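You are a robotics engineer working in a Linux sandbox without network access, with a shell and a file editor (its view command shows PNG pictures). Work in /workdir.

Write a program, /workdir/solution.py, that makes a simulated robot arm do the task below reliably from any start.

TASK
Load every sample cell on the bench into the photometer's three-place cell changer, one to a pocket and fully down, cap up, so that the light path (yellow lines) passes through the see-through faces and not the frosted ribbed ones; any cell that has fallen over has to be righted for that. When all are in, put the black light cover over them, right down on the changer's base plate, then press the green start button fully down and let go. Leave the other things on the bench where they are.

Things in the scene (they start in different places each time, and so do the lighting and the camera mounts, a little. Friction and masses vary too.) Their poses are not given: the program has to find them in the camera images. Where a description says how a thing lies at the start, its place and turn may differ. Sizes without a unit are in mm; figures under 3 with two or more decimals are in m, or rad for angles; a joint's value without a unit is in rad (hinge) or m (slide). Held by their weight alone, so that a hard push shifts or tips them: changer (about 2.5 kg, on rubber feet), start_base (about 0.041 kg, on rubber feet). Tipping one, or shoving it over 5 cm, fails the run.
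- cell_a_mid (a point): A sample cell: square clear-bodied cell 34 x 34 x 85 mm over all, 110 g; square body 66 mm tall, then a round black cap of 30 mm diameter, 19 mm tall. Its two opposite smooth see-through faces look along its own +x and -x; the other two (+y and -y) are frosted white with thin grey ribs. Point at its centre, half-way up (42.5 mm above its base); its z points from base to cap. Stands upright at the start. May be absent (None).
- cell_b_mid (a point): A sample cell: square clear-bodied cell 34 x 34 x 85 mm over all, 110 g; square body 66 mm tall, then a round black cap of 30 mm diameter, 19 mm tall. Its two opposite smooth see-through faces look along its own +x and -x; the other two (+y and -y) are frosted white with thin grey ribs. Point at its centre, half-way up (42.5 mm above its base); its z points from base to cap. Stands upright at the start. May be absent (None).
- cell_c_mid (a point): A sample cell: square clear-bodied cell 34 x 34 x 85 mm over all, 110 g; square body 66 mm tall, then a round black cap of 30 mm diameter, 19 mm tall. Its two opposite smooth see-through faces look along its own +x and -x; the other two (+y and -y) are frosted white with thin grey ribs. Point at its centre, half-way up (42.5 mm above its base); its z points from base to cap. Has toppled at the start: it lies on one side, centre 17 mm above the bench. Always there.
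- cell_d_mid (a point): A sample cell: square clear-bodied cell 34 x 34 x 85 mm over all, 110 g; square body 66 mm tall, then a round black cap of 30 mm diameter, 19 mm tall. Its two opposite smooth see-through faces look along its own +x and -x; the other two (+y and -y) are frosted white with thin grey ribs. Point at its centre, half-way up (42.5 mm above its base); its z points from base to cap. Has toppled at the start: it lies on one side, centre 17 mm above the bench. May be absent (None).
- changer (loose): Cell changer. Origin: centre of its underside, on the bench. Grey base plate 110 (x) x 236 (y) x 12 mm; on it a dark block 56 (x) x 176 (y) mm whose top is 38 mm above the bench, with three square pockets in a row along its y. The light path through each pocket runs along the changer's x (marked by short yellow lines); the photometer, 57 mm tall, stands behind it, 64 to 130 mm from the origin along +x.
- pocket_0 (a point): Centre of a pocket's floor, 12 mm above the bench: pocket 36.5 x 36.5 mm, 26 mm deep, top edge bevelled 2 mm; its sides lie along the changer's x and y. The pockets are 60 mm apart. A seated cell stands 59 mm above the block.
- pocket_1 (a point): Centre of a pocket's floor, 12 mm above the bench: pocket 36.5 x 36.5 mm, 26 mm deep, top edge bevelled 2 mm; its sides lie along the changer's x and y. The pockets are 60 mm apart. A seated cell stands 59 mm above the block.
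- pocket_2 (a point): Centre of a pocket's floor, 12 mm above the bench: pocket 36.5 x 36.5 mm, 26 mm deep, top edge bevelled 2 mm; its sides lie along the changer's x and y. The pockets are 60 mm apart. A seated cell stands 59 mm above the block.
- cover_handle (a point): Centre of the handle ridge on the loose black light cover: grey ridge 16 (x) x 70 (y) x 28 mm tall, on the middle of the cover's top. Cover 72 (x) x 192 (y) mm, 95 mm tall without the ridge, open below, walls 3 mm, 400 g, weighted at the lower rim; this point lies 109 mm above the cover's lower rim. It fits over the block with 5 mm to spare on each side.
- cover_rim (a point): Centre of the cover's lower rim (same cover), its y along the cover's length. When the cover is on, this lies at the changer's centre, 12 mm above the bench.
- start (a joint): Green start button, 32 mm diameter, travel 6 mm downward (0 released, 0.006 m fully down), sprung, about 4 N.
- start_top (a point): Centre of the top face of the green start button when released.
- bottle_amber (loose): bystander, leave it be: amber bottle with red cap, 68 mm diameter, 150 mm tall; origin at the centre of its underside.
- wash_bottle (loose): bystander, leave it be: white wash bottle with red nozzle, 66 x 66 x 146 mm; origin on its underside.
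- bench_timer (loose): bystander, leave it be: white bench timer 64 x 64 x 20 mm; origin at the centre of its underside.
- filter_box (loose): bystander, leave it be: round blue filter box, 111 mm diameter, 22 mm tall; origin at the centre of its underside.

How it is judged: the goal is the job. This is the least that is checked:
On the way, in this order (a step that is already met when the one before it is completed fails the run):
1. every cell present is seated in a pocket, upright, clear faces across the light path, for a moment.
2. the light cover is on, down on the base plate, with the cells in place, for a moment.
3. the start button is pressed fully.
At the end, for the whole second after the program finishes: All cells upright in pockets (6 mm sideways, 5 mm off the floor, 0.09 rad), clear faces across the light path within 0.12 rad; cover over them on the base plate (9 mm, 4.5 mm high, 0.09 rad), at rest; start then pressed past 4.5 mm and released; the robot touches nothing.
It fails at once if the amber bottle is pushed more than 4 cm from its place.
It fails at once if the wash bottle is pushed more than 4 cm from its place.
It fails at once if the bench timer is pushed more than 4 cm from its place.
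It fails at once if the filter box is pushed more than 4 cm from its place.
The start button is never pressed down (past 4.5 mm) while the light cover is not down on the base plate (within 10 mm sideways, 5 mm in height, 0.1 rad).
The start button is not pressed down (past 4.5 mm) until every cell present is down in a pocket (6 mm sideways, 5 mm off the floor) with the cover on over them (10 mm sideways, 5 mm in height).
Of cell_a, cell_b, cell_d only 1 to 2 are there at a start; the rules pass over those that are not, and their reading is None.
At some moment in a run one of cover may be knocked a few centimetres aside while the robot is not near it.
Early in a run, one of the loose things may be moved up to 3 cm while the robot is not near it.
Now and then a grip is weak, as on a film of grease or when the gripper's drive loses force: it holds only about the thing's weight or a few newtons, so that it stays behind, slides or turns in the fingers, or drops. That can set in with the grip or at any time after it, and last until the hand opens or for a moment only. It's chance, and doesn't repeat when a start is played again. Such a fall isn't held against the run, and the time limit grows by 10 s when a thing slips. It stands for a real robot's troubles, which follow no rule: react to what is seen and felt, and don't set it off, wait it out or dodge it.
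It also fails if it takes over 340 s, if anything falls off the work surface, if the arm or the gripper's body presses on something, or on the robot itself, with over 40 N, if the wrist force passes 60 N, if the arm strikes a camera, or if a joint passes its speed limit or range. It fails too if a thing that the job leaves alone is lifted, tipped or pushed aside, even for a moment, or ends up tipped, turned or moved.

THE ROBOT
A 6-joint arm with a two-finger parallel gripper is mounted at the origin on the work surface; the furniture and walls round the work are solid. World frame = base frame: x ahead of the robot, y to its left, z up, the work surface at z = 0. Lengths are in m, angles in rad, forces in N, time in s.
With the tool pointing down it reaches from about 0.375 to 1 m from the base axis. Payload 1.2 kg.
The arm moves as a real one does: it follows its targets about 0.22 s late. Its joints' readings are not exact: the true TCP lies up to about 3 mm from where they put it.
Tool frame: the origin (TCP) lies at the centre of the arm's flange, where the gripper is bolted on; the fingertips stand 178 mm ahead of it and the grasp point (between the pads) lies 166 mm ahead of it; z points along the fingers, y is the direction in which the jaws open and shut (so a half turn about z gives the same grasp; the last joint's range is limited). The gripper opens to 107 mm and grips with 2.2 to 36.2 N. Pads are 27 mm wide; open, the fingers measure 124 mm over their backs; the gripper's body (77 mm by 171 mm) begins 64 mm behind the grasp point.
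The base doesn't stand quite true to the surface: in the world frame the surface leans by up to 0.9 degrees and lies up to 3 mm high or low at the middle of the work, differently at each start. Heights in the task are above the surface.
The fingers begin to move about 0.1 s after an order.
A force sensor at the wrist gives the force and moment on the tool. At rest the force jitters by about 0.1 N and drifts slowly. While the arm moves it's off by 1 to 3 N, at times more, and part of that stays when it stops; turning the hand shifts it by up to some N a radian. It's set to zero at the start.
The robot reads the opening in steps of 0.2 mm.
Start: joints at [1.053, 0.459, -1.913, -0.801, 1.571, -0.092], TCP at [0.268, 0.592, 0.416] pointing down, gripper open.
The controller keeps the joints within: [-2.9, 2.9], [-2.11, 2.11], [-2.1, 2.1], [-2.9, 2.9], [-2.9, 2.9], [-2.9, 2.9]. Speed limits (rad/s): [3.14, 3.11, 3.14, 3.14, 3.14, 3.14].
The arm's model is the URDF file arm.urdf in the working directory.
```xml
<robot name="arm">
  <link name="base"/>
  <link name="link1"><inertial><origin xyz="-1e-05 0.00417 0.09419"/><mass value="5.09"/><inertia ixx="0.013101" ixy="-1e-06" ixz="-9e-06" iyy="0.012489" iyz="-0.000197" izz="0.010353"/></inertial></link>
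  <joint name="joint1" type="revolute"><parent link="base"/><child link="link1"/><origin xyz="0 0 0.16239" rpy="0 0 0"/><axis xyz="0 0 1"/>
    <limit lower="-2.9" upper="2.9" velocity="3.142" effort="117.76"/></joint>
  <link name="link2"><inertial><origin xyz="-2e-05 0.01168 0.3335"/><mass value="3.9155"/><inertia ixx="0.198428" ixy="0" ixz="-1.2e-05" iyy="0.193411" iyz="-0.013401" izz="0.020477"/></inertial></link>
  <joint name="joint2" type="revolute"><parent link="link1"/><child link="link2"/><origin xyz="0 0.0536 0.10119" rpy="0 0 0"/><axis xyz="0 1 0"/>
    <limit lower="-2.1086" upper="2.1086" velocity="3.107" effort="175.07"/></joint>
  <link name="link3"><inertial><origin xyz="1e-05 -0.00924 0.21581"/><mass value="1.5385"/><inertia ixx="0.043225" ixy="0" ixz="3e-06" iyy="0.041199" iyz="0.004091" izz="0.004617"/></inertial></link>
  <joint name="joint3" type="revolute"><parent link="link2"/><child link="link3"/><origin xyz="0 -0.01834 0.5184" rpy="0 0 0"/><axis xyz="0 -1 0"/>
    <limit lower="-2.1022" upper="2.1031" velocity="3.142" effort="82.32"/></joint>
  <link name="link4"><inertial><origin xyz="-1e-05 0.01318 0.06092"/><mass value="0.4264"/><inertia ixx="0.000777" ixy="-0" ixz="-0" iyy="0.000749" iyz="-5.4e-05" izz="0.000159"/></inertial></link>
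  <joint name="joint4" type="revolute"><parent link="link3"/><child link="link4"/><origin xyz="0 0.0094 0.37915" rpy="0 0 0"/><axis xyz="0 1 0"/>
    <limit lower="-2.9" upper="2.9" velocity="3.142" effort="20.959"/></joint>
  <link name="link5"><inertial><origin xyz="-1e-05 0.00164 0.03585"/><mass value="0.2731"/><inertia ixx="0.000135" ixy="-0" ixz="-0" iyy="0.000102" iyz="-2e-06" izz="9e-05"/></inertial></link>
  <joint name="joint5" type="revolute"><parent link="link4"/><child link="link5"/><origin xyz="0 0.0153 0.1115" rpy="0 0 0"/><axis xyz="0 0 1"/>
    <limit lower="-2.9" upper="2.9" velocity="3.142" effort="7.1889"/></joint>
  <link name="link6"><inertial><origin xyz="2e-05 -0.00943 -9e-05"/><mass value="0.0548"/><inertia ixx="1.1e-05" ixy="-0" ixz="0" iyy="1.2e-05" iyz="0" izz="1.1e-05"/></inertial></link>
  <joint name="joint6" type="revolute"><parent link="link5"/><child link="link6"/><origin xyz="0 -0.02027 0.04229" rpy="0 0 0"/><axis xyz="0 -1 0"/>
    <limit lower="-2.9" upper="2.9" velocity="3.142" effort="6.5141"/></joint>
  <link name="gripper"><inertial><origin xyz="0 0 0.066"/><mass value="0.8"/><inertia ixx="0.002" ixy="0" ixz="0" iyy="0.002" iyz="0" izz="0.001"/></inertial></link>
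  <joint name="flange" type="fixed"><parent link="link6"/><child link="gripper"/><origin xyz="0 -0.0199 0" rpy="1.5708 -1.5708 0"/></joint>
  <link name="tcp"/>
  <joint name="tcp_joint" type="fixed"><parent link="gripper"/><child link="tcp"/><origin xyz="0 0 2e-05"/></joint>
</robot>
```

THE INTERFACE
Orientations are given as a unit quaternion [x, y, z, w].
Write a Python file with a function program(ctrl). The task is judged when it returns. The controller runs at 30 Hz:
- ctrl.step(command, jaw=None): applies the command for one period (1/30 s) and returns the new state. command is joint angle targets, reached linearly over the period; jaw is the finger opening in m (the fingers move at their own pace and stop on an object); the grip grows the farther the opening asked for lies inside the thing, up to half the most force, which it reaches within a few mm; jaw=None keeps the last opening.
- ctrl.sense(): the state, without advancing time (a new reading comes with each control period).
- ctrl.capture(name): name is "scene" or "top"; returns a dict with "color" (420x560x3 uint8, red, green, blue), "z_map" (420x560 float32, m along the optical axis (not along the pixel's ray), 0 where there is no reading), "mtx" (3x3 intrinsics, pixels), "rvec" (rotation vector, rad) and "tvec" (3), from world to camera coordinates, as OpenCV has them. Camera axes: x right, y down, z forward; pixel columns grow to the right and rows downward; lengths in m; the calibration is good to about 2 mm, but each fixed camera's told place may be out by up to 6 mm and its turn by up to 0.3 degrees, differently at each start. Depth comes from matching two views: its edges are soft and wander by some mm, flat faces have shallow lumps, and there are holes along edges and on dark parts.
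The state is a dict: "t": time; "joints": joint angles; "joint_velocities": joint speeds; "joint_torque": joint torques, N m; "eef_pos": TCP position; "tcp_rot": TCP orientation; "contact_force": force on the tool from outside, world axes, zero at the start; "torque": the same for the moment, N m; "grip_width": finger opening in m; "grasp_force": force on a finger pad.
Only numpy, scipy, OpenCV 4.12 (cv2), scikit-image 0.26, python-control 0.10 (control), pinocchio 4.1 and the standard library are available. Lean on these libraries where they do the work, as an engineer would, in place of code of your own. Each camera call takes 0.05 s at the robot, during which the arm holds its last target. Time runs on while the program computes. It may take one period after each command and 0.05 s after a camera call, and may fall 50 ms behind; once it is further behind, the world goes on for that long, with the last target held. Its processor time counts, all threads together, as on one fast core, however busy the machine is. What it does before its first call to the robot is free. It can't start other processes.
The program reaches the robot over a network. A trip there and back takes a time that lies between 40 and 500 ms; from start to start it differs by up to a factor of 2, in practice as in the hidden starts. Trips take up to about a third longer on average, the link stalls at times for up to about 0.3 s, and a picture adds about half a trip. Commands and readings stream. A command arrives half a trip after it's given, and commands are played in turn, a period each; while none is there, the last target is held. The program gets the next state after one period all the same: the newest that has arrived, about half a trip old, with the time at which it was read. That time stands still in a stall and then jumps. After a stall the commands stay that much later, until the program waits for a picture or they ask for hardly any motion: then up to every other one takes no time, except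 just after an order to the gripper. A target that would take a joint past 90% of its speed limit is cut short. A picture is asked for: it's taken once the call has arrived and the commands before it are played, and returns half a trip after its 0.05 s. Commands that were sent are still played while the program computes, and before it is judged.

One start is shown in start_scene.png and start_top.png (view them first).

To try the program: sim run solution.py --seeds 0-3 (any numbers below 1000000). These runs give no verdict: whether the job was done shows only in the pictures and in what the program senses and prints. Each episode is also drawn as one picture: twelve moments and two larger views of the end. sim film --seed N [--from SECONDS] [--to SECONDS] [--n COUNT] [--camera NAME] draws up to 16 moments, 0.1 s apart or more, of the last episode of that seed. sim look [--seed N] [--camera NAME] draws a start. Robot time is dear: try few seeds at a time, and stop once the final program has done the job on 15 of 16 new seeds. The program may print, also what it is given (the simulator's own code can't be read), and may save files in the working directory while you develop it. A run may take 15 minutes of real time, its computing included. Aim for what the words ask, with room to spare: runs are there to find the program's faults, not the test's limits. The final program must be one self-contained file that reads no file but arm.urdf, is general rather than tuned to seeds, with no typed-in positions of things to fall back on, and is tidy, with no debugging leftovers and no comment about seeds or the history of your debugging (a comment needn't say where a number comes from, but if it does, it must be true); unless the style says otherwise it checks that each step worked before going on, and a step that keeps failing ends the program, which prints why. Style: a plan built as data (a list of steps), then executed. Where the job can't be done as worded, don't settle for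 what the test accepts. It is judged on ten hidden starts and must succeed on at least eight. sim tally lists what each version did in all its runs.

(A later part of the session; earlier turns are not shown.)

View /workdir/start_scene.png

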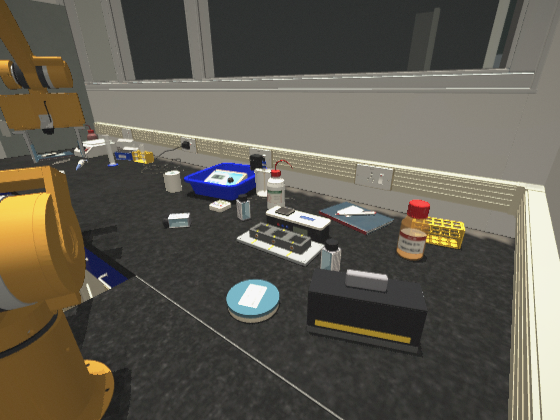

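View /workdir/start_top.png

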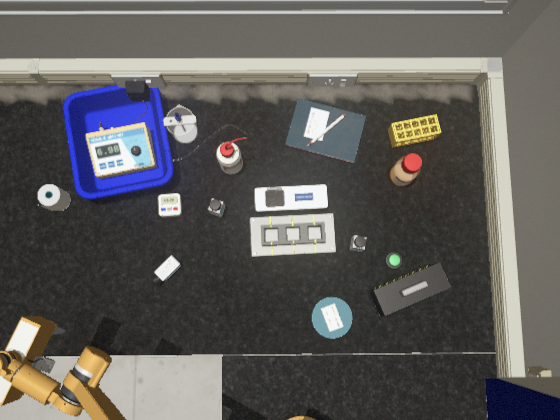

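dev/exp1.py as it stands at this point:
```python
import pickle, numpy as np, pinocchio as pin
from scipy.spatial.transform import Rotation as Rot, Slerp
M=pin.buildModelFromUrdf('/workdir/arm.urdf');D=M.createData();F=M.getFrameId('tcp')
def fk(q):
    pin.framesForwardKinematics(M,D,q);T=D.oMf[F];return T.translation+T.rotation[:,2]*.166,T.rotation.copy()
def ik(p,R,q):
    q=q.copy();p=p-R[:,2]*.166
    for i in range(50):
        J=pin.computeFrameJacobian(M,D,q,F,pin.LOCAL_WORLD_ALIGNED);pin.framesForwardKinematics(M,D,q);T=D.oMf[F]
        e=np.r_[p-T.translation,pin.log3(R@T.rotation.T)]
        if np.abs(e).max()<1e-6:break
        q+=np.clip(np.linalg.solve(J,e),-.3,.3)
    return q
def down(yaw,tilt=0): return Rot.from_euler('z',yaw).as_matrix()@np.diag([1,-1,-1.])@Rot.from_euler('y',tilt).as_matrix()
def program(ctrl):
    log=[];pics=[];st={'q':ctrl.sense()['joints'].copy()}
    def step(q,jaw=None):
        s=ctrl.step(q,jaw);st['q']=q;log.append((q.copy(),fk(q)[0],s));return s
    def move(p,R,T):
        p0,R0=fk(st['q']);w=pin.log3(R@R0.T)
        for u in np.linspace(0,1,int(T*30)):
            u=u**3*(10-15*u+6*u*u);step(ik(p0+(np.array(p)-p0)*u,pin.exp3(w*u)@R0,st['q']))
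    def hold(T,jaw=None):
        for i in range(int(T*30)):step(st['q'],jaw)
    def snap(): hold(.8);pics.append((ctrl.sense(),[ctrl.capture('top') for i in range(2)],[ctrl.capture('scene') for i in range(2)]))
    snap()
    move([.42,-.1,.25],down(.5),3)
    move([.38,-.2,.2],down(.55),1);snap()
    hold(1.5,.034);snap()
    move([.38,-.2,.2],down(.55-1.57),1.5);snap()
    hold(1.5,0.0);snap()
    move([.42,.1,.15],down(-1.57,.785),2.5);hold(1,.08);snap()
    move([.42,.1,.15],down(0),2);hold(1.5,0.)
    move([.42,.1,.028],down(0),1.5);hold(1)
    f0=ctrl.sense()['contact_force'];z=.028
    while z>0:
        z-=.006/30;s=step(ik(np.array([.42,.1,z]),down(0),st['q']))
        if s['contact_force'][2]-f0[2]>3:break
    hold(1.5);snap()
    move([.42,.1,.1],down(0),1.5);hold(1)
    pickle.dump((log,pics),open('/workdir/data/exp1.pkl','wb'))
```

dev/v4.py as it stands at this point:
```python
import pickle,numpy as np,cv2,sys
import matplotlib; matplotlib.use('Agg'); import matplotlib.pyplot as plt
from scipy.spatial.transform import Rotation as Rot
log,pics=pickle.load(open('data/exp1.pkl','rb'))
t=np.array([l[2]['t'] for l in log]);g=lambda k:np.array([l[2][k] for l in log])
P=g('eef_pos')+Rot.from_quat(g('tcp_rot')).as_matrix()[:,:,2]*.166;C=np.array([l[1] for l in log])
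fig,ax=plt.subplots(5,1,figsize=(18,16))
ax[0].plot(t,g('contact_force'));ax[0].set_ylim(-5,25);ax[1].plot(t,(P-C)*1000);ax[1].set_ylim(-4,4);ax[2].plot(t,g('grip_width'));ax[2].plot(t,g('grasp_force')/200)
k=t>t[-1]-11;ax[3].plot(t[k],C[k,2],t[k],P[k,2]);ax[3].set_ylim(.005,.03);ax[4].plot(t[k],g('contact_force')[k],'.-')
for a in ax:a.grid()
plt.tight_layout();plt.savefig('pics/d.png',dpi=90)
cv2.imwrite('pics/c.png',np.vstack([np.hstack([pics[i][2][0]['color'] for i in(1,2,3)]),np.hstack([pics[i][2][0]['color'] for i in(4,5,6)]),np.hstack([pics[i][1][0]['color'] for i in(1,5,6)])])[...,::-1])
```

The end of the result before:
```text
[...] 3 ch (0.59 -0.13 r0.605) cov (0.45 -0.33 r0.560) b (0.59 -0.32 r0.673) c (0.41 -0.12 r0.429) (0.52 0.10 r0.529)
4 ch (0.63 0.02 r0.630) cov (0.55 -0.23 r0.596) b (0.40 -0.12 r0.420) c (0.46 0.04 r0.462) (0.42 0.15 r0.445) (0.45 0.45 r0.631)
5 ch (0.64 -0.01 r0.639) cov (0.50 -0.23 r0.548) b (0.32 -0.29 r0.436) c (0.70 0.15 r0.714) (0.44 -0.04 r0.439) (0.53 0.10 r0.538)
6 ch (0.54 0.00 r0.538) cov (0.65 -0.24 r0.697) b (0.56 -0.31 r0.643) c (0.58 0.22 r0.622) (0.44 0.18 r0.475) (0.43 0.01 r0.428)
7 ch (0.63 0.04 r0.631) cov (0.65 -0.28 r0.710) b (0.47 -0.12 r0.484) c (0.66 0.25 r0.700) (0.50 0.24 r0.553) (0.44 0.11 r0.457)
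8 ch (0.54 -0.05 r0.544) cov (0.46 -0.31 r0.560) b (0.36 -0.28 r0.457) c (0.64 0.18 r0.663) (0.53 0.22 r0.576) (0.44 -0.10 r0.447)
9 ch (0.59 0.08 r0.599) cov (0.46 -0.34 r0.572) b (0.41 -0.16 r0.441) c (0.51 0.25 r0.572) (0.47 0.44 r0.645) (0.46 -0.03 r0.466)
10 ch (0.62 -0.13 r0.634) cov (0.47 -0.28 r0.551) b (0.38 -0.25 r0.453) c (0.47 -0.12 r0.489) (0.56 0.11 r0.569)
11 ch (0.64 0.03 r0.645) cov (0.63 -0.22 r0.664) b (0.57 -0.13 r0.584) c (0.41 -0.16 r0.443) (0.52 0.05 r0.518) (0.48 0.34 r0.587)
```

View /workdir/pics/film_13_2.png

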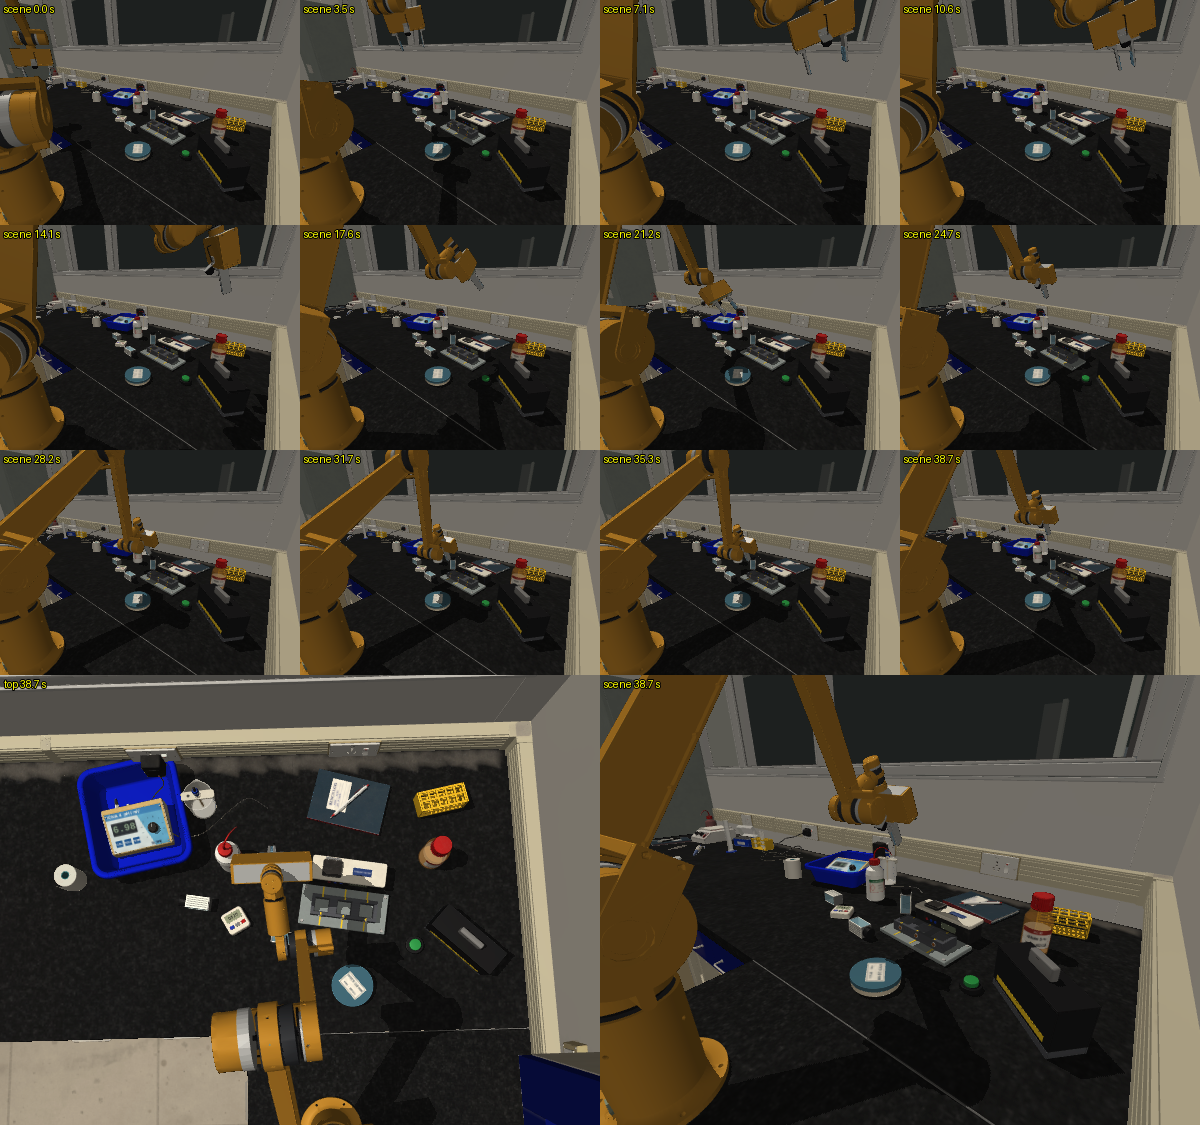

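```bash
cd /workdir; python3 - <<'E'
s=open('dev/exp1.py').read()
a=s.index("    snap()\n    move([.42,-.1");b=s.index("    move([.42,.1,.028]")
s=s[:a]+'''    def jmove(q1,T):
        q0=st['q'].copy()
        for u in np.linspace(0,1,int(T*30)):
            u=u**3*(10-15*u+6*u*u);step(q0+(q1-q0)*u)
    jmove(ik(np.array([.2,.45,.25]),down(1.05),np.array([1.0,.6,-1.7,2.2,-1.57,0])),3.5);print(st['q']);snap()
    move([.42,.1,.25],down(.5),2)
    move([.33,-.2,.16],down(-.95),1.5);print(st['q']);snap()
    move([.33,-.2,.16],down(.62),1.5);hold(.7,.034);snap()
    move([.33,-.2,.16],down(-2.5),2.5);snap()
    move([.45,.0,.15],down(-1.57,.785),2.5);hold(.7,.08);print(st['q']);snap()
    move([.45,.0,.15],down(-1.57,-.785),2.5);print(st['q']);snap()
    move([.62,.1,.2],down(0),2);print(st['q']);snap()
    move([.42,.1,.15],down(0),2);hold(.7,0.)
'''+s[b:].replace('exp1.pkl','exp2.pkl')
open('dev/exp2.py','w').write(s)
E
sim run dev/exp2.py --seeds 2-2; sed -i 's/exp1.pkl/exp2.pkl/; s/for i in(1,5,6)/for i in(0,4,6)/' dev/v4.py; python3 dev/v4.py
```

View /workdir/pics/d.png

View /workdir/pics/c.png

```text
seed 2: ran (45.7 s, 0.09 s of it while the program computed)
  peaks (forces smoothed over 0.04 s; joint_speed as a share of its limit): {'wrist_N': 22.48, 'joint_speed': 0.6}
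  printed:
    [ 1.0305091   0.68200535 -1.47525577  2.55512779 -1.57079266  3.12209812]
    [-0.7008826   0.65357701 -1.86971134  2.18910154 -1.57079277  3.39070639]
    [ 0.18614858  0.90801477 -1.64122322  2.3452619  -0.80276915  4.97149598]
    [-0.44020555  0.95163317 -1.66932227  2.494583   -2.26425095  4.12397622]
    [ 0.06429194  0.97692457 -0.99337142  2.74209322 -1.57079266  3.20588092]
seed 2 drawn, picture: /workdir/pics/film_14_2.png
1 run
```

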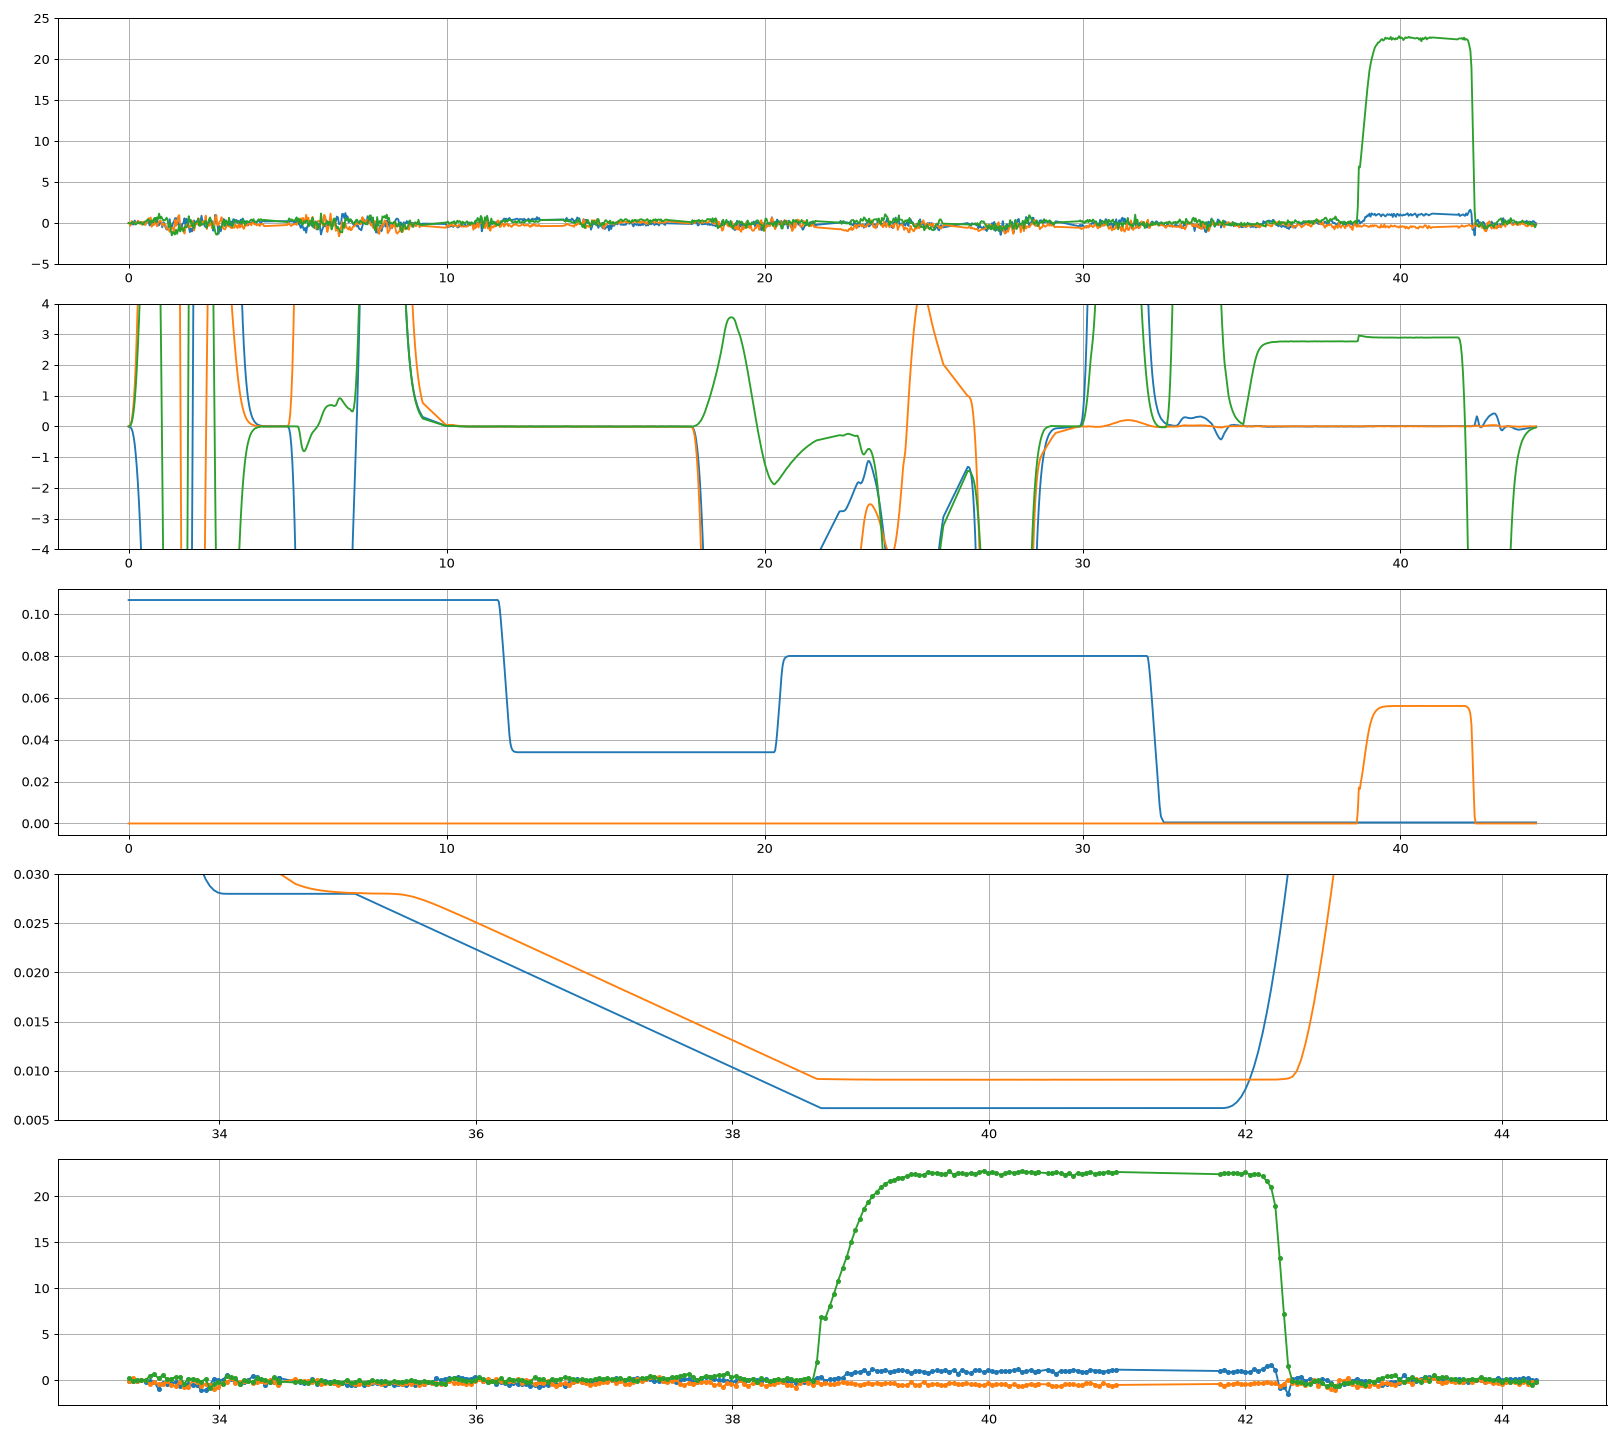

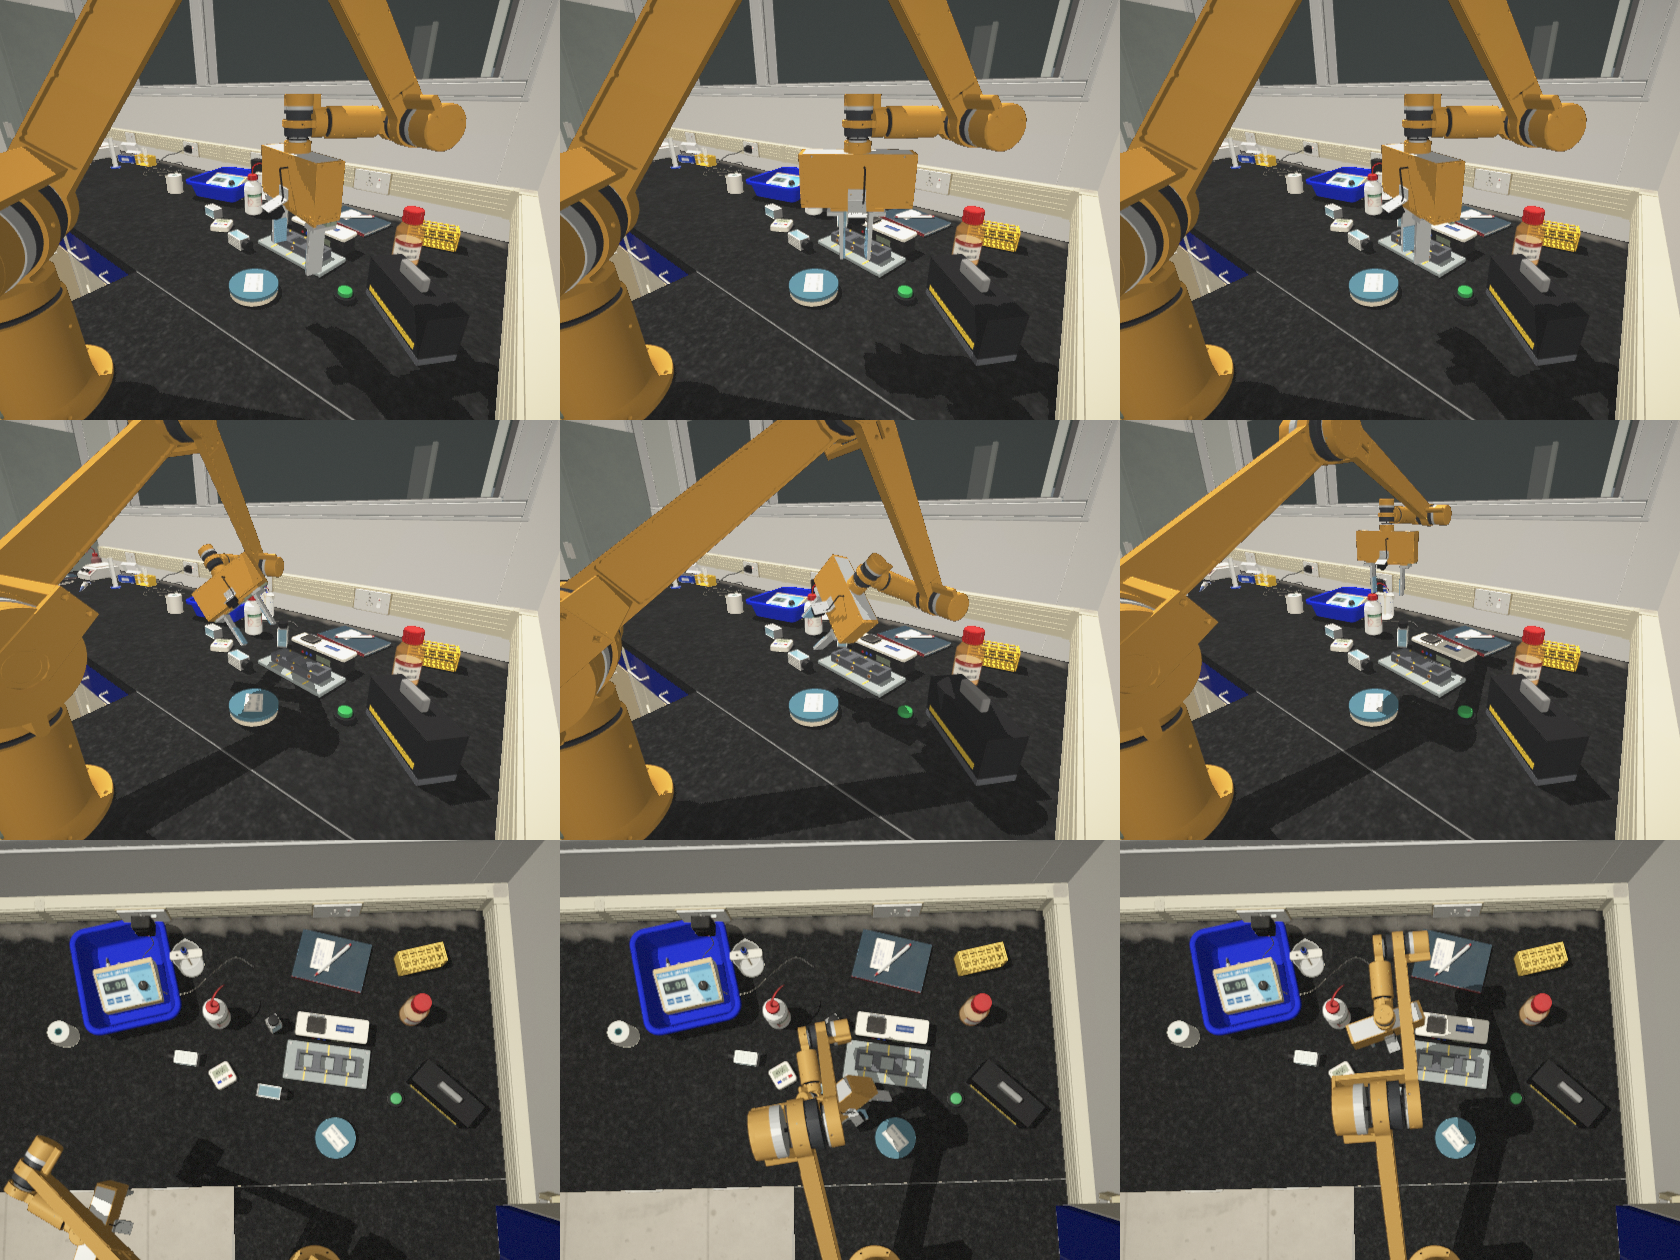

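```bash
cd /workdir; cat > dev/geom.py <<'E'
import sys;sys.path.insert(0,'dev')
from exp1 import *
import cv2
import matplotlib; matplotlib.use('Agg'); import matplotlib.pyplot as plt
def cloud(d):
    R=cv2.Rodrigues(np.array(d['rvec']))[0];K=d['mtx'];z=d['z_map']
    v,u=np.indices(z.shape)
    P=np.stack([(u-K[0,2])/K[0,0]*z,(v-K[1,2])/K[1,1]*z,z],-1)
    g=cv2.morphologyEx(z,cv2.MORPH_GRADIENT,np.ones((3,3)))
    W=(P-d['tvec'])@R;k=(z>0)&(W[...,2]>.135)&(W[...,0]<.95)&(W[...,1]>-.45)&(g<.03); return W[k],d['color'][k]/255
fig,ax=plt.subplots(3,3,figsize=(21,21))
for f in('exp1','exp2'):
  log,pics=pickle.load(open(f'data/{f}.pkl','rb'))
  for i,(s,top,sc) in enumerate(pics):
    pin.framesForwardKinematics(M,D,s['joints'])
    for d in(top[0],sc[0]):
      W,C=cloud(d)
      for row,(name,lo,hi) in enumerate((('tcp',[-.1,-.11,-.1],[.1,.11,.19]),('link4',[-.06,-.14,-.07],[.06,.07,.2]),('link3',[-.1,-.1,-.1],[.1,.16,.43]))):
        T=D.oMf[M.getFrameId(name)];L=(W-T.translation)@T.rotation
        k=((L>lo)&(L<hi)).all(1)
        if row==0 and not(d is sc[0] and i in(1,2,3,4)):continue
        for col,(a,b) in enumerate(((0,2),(1,2),(0,1))):
            ax[row,col].scatter(L[k,a],L[k,b],c=C[k]*.9,s=2);ax[row,col].set_aspect('equal');ax[row,col].set_title(name+' '+'xyz'[a]+'xyz'[b]);ax[row,col].grid(True)
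plt.tight_layout();plt.savefig('pics/d.png',dpi=90)
E
python3 dev/geom.py
```

View /workdir/pics/d.png

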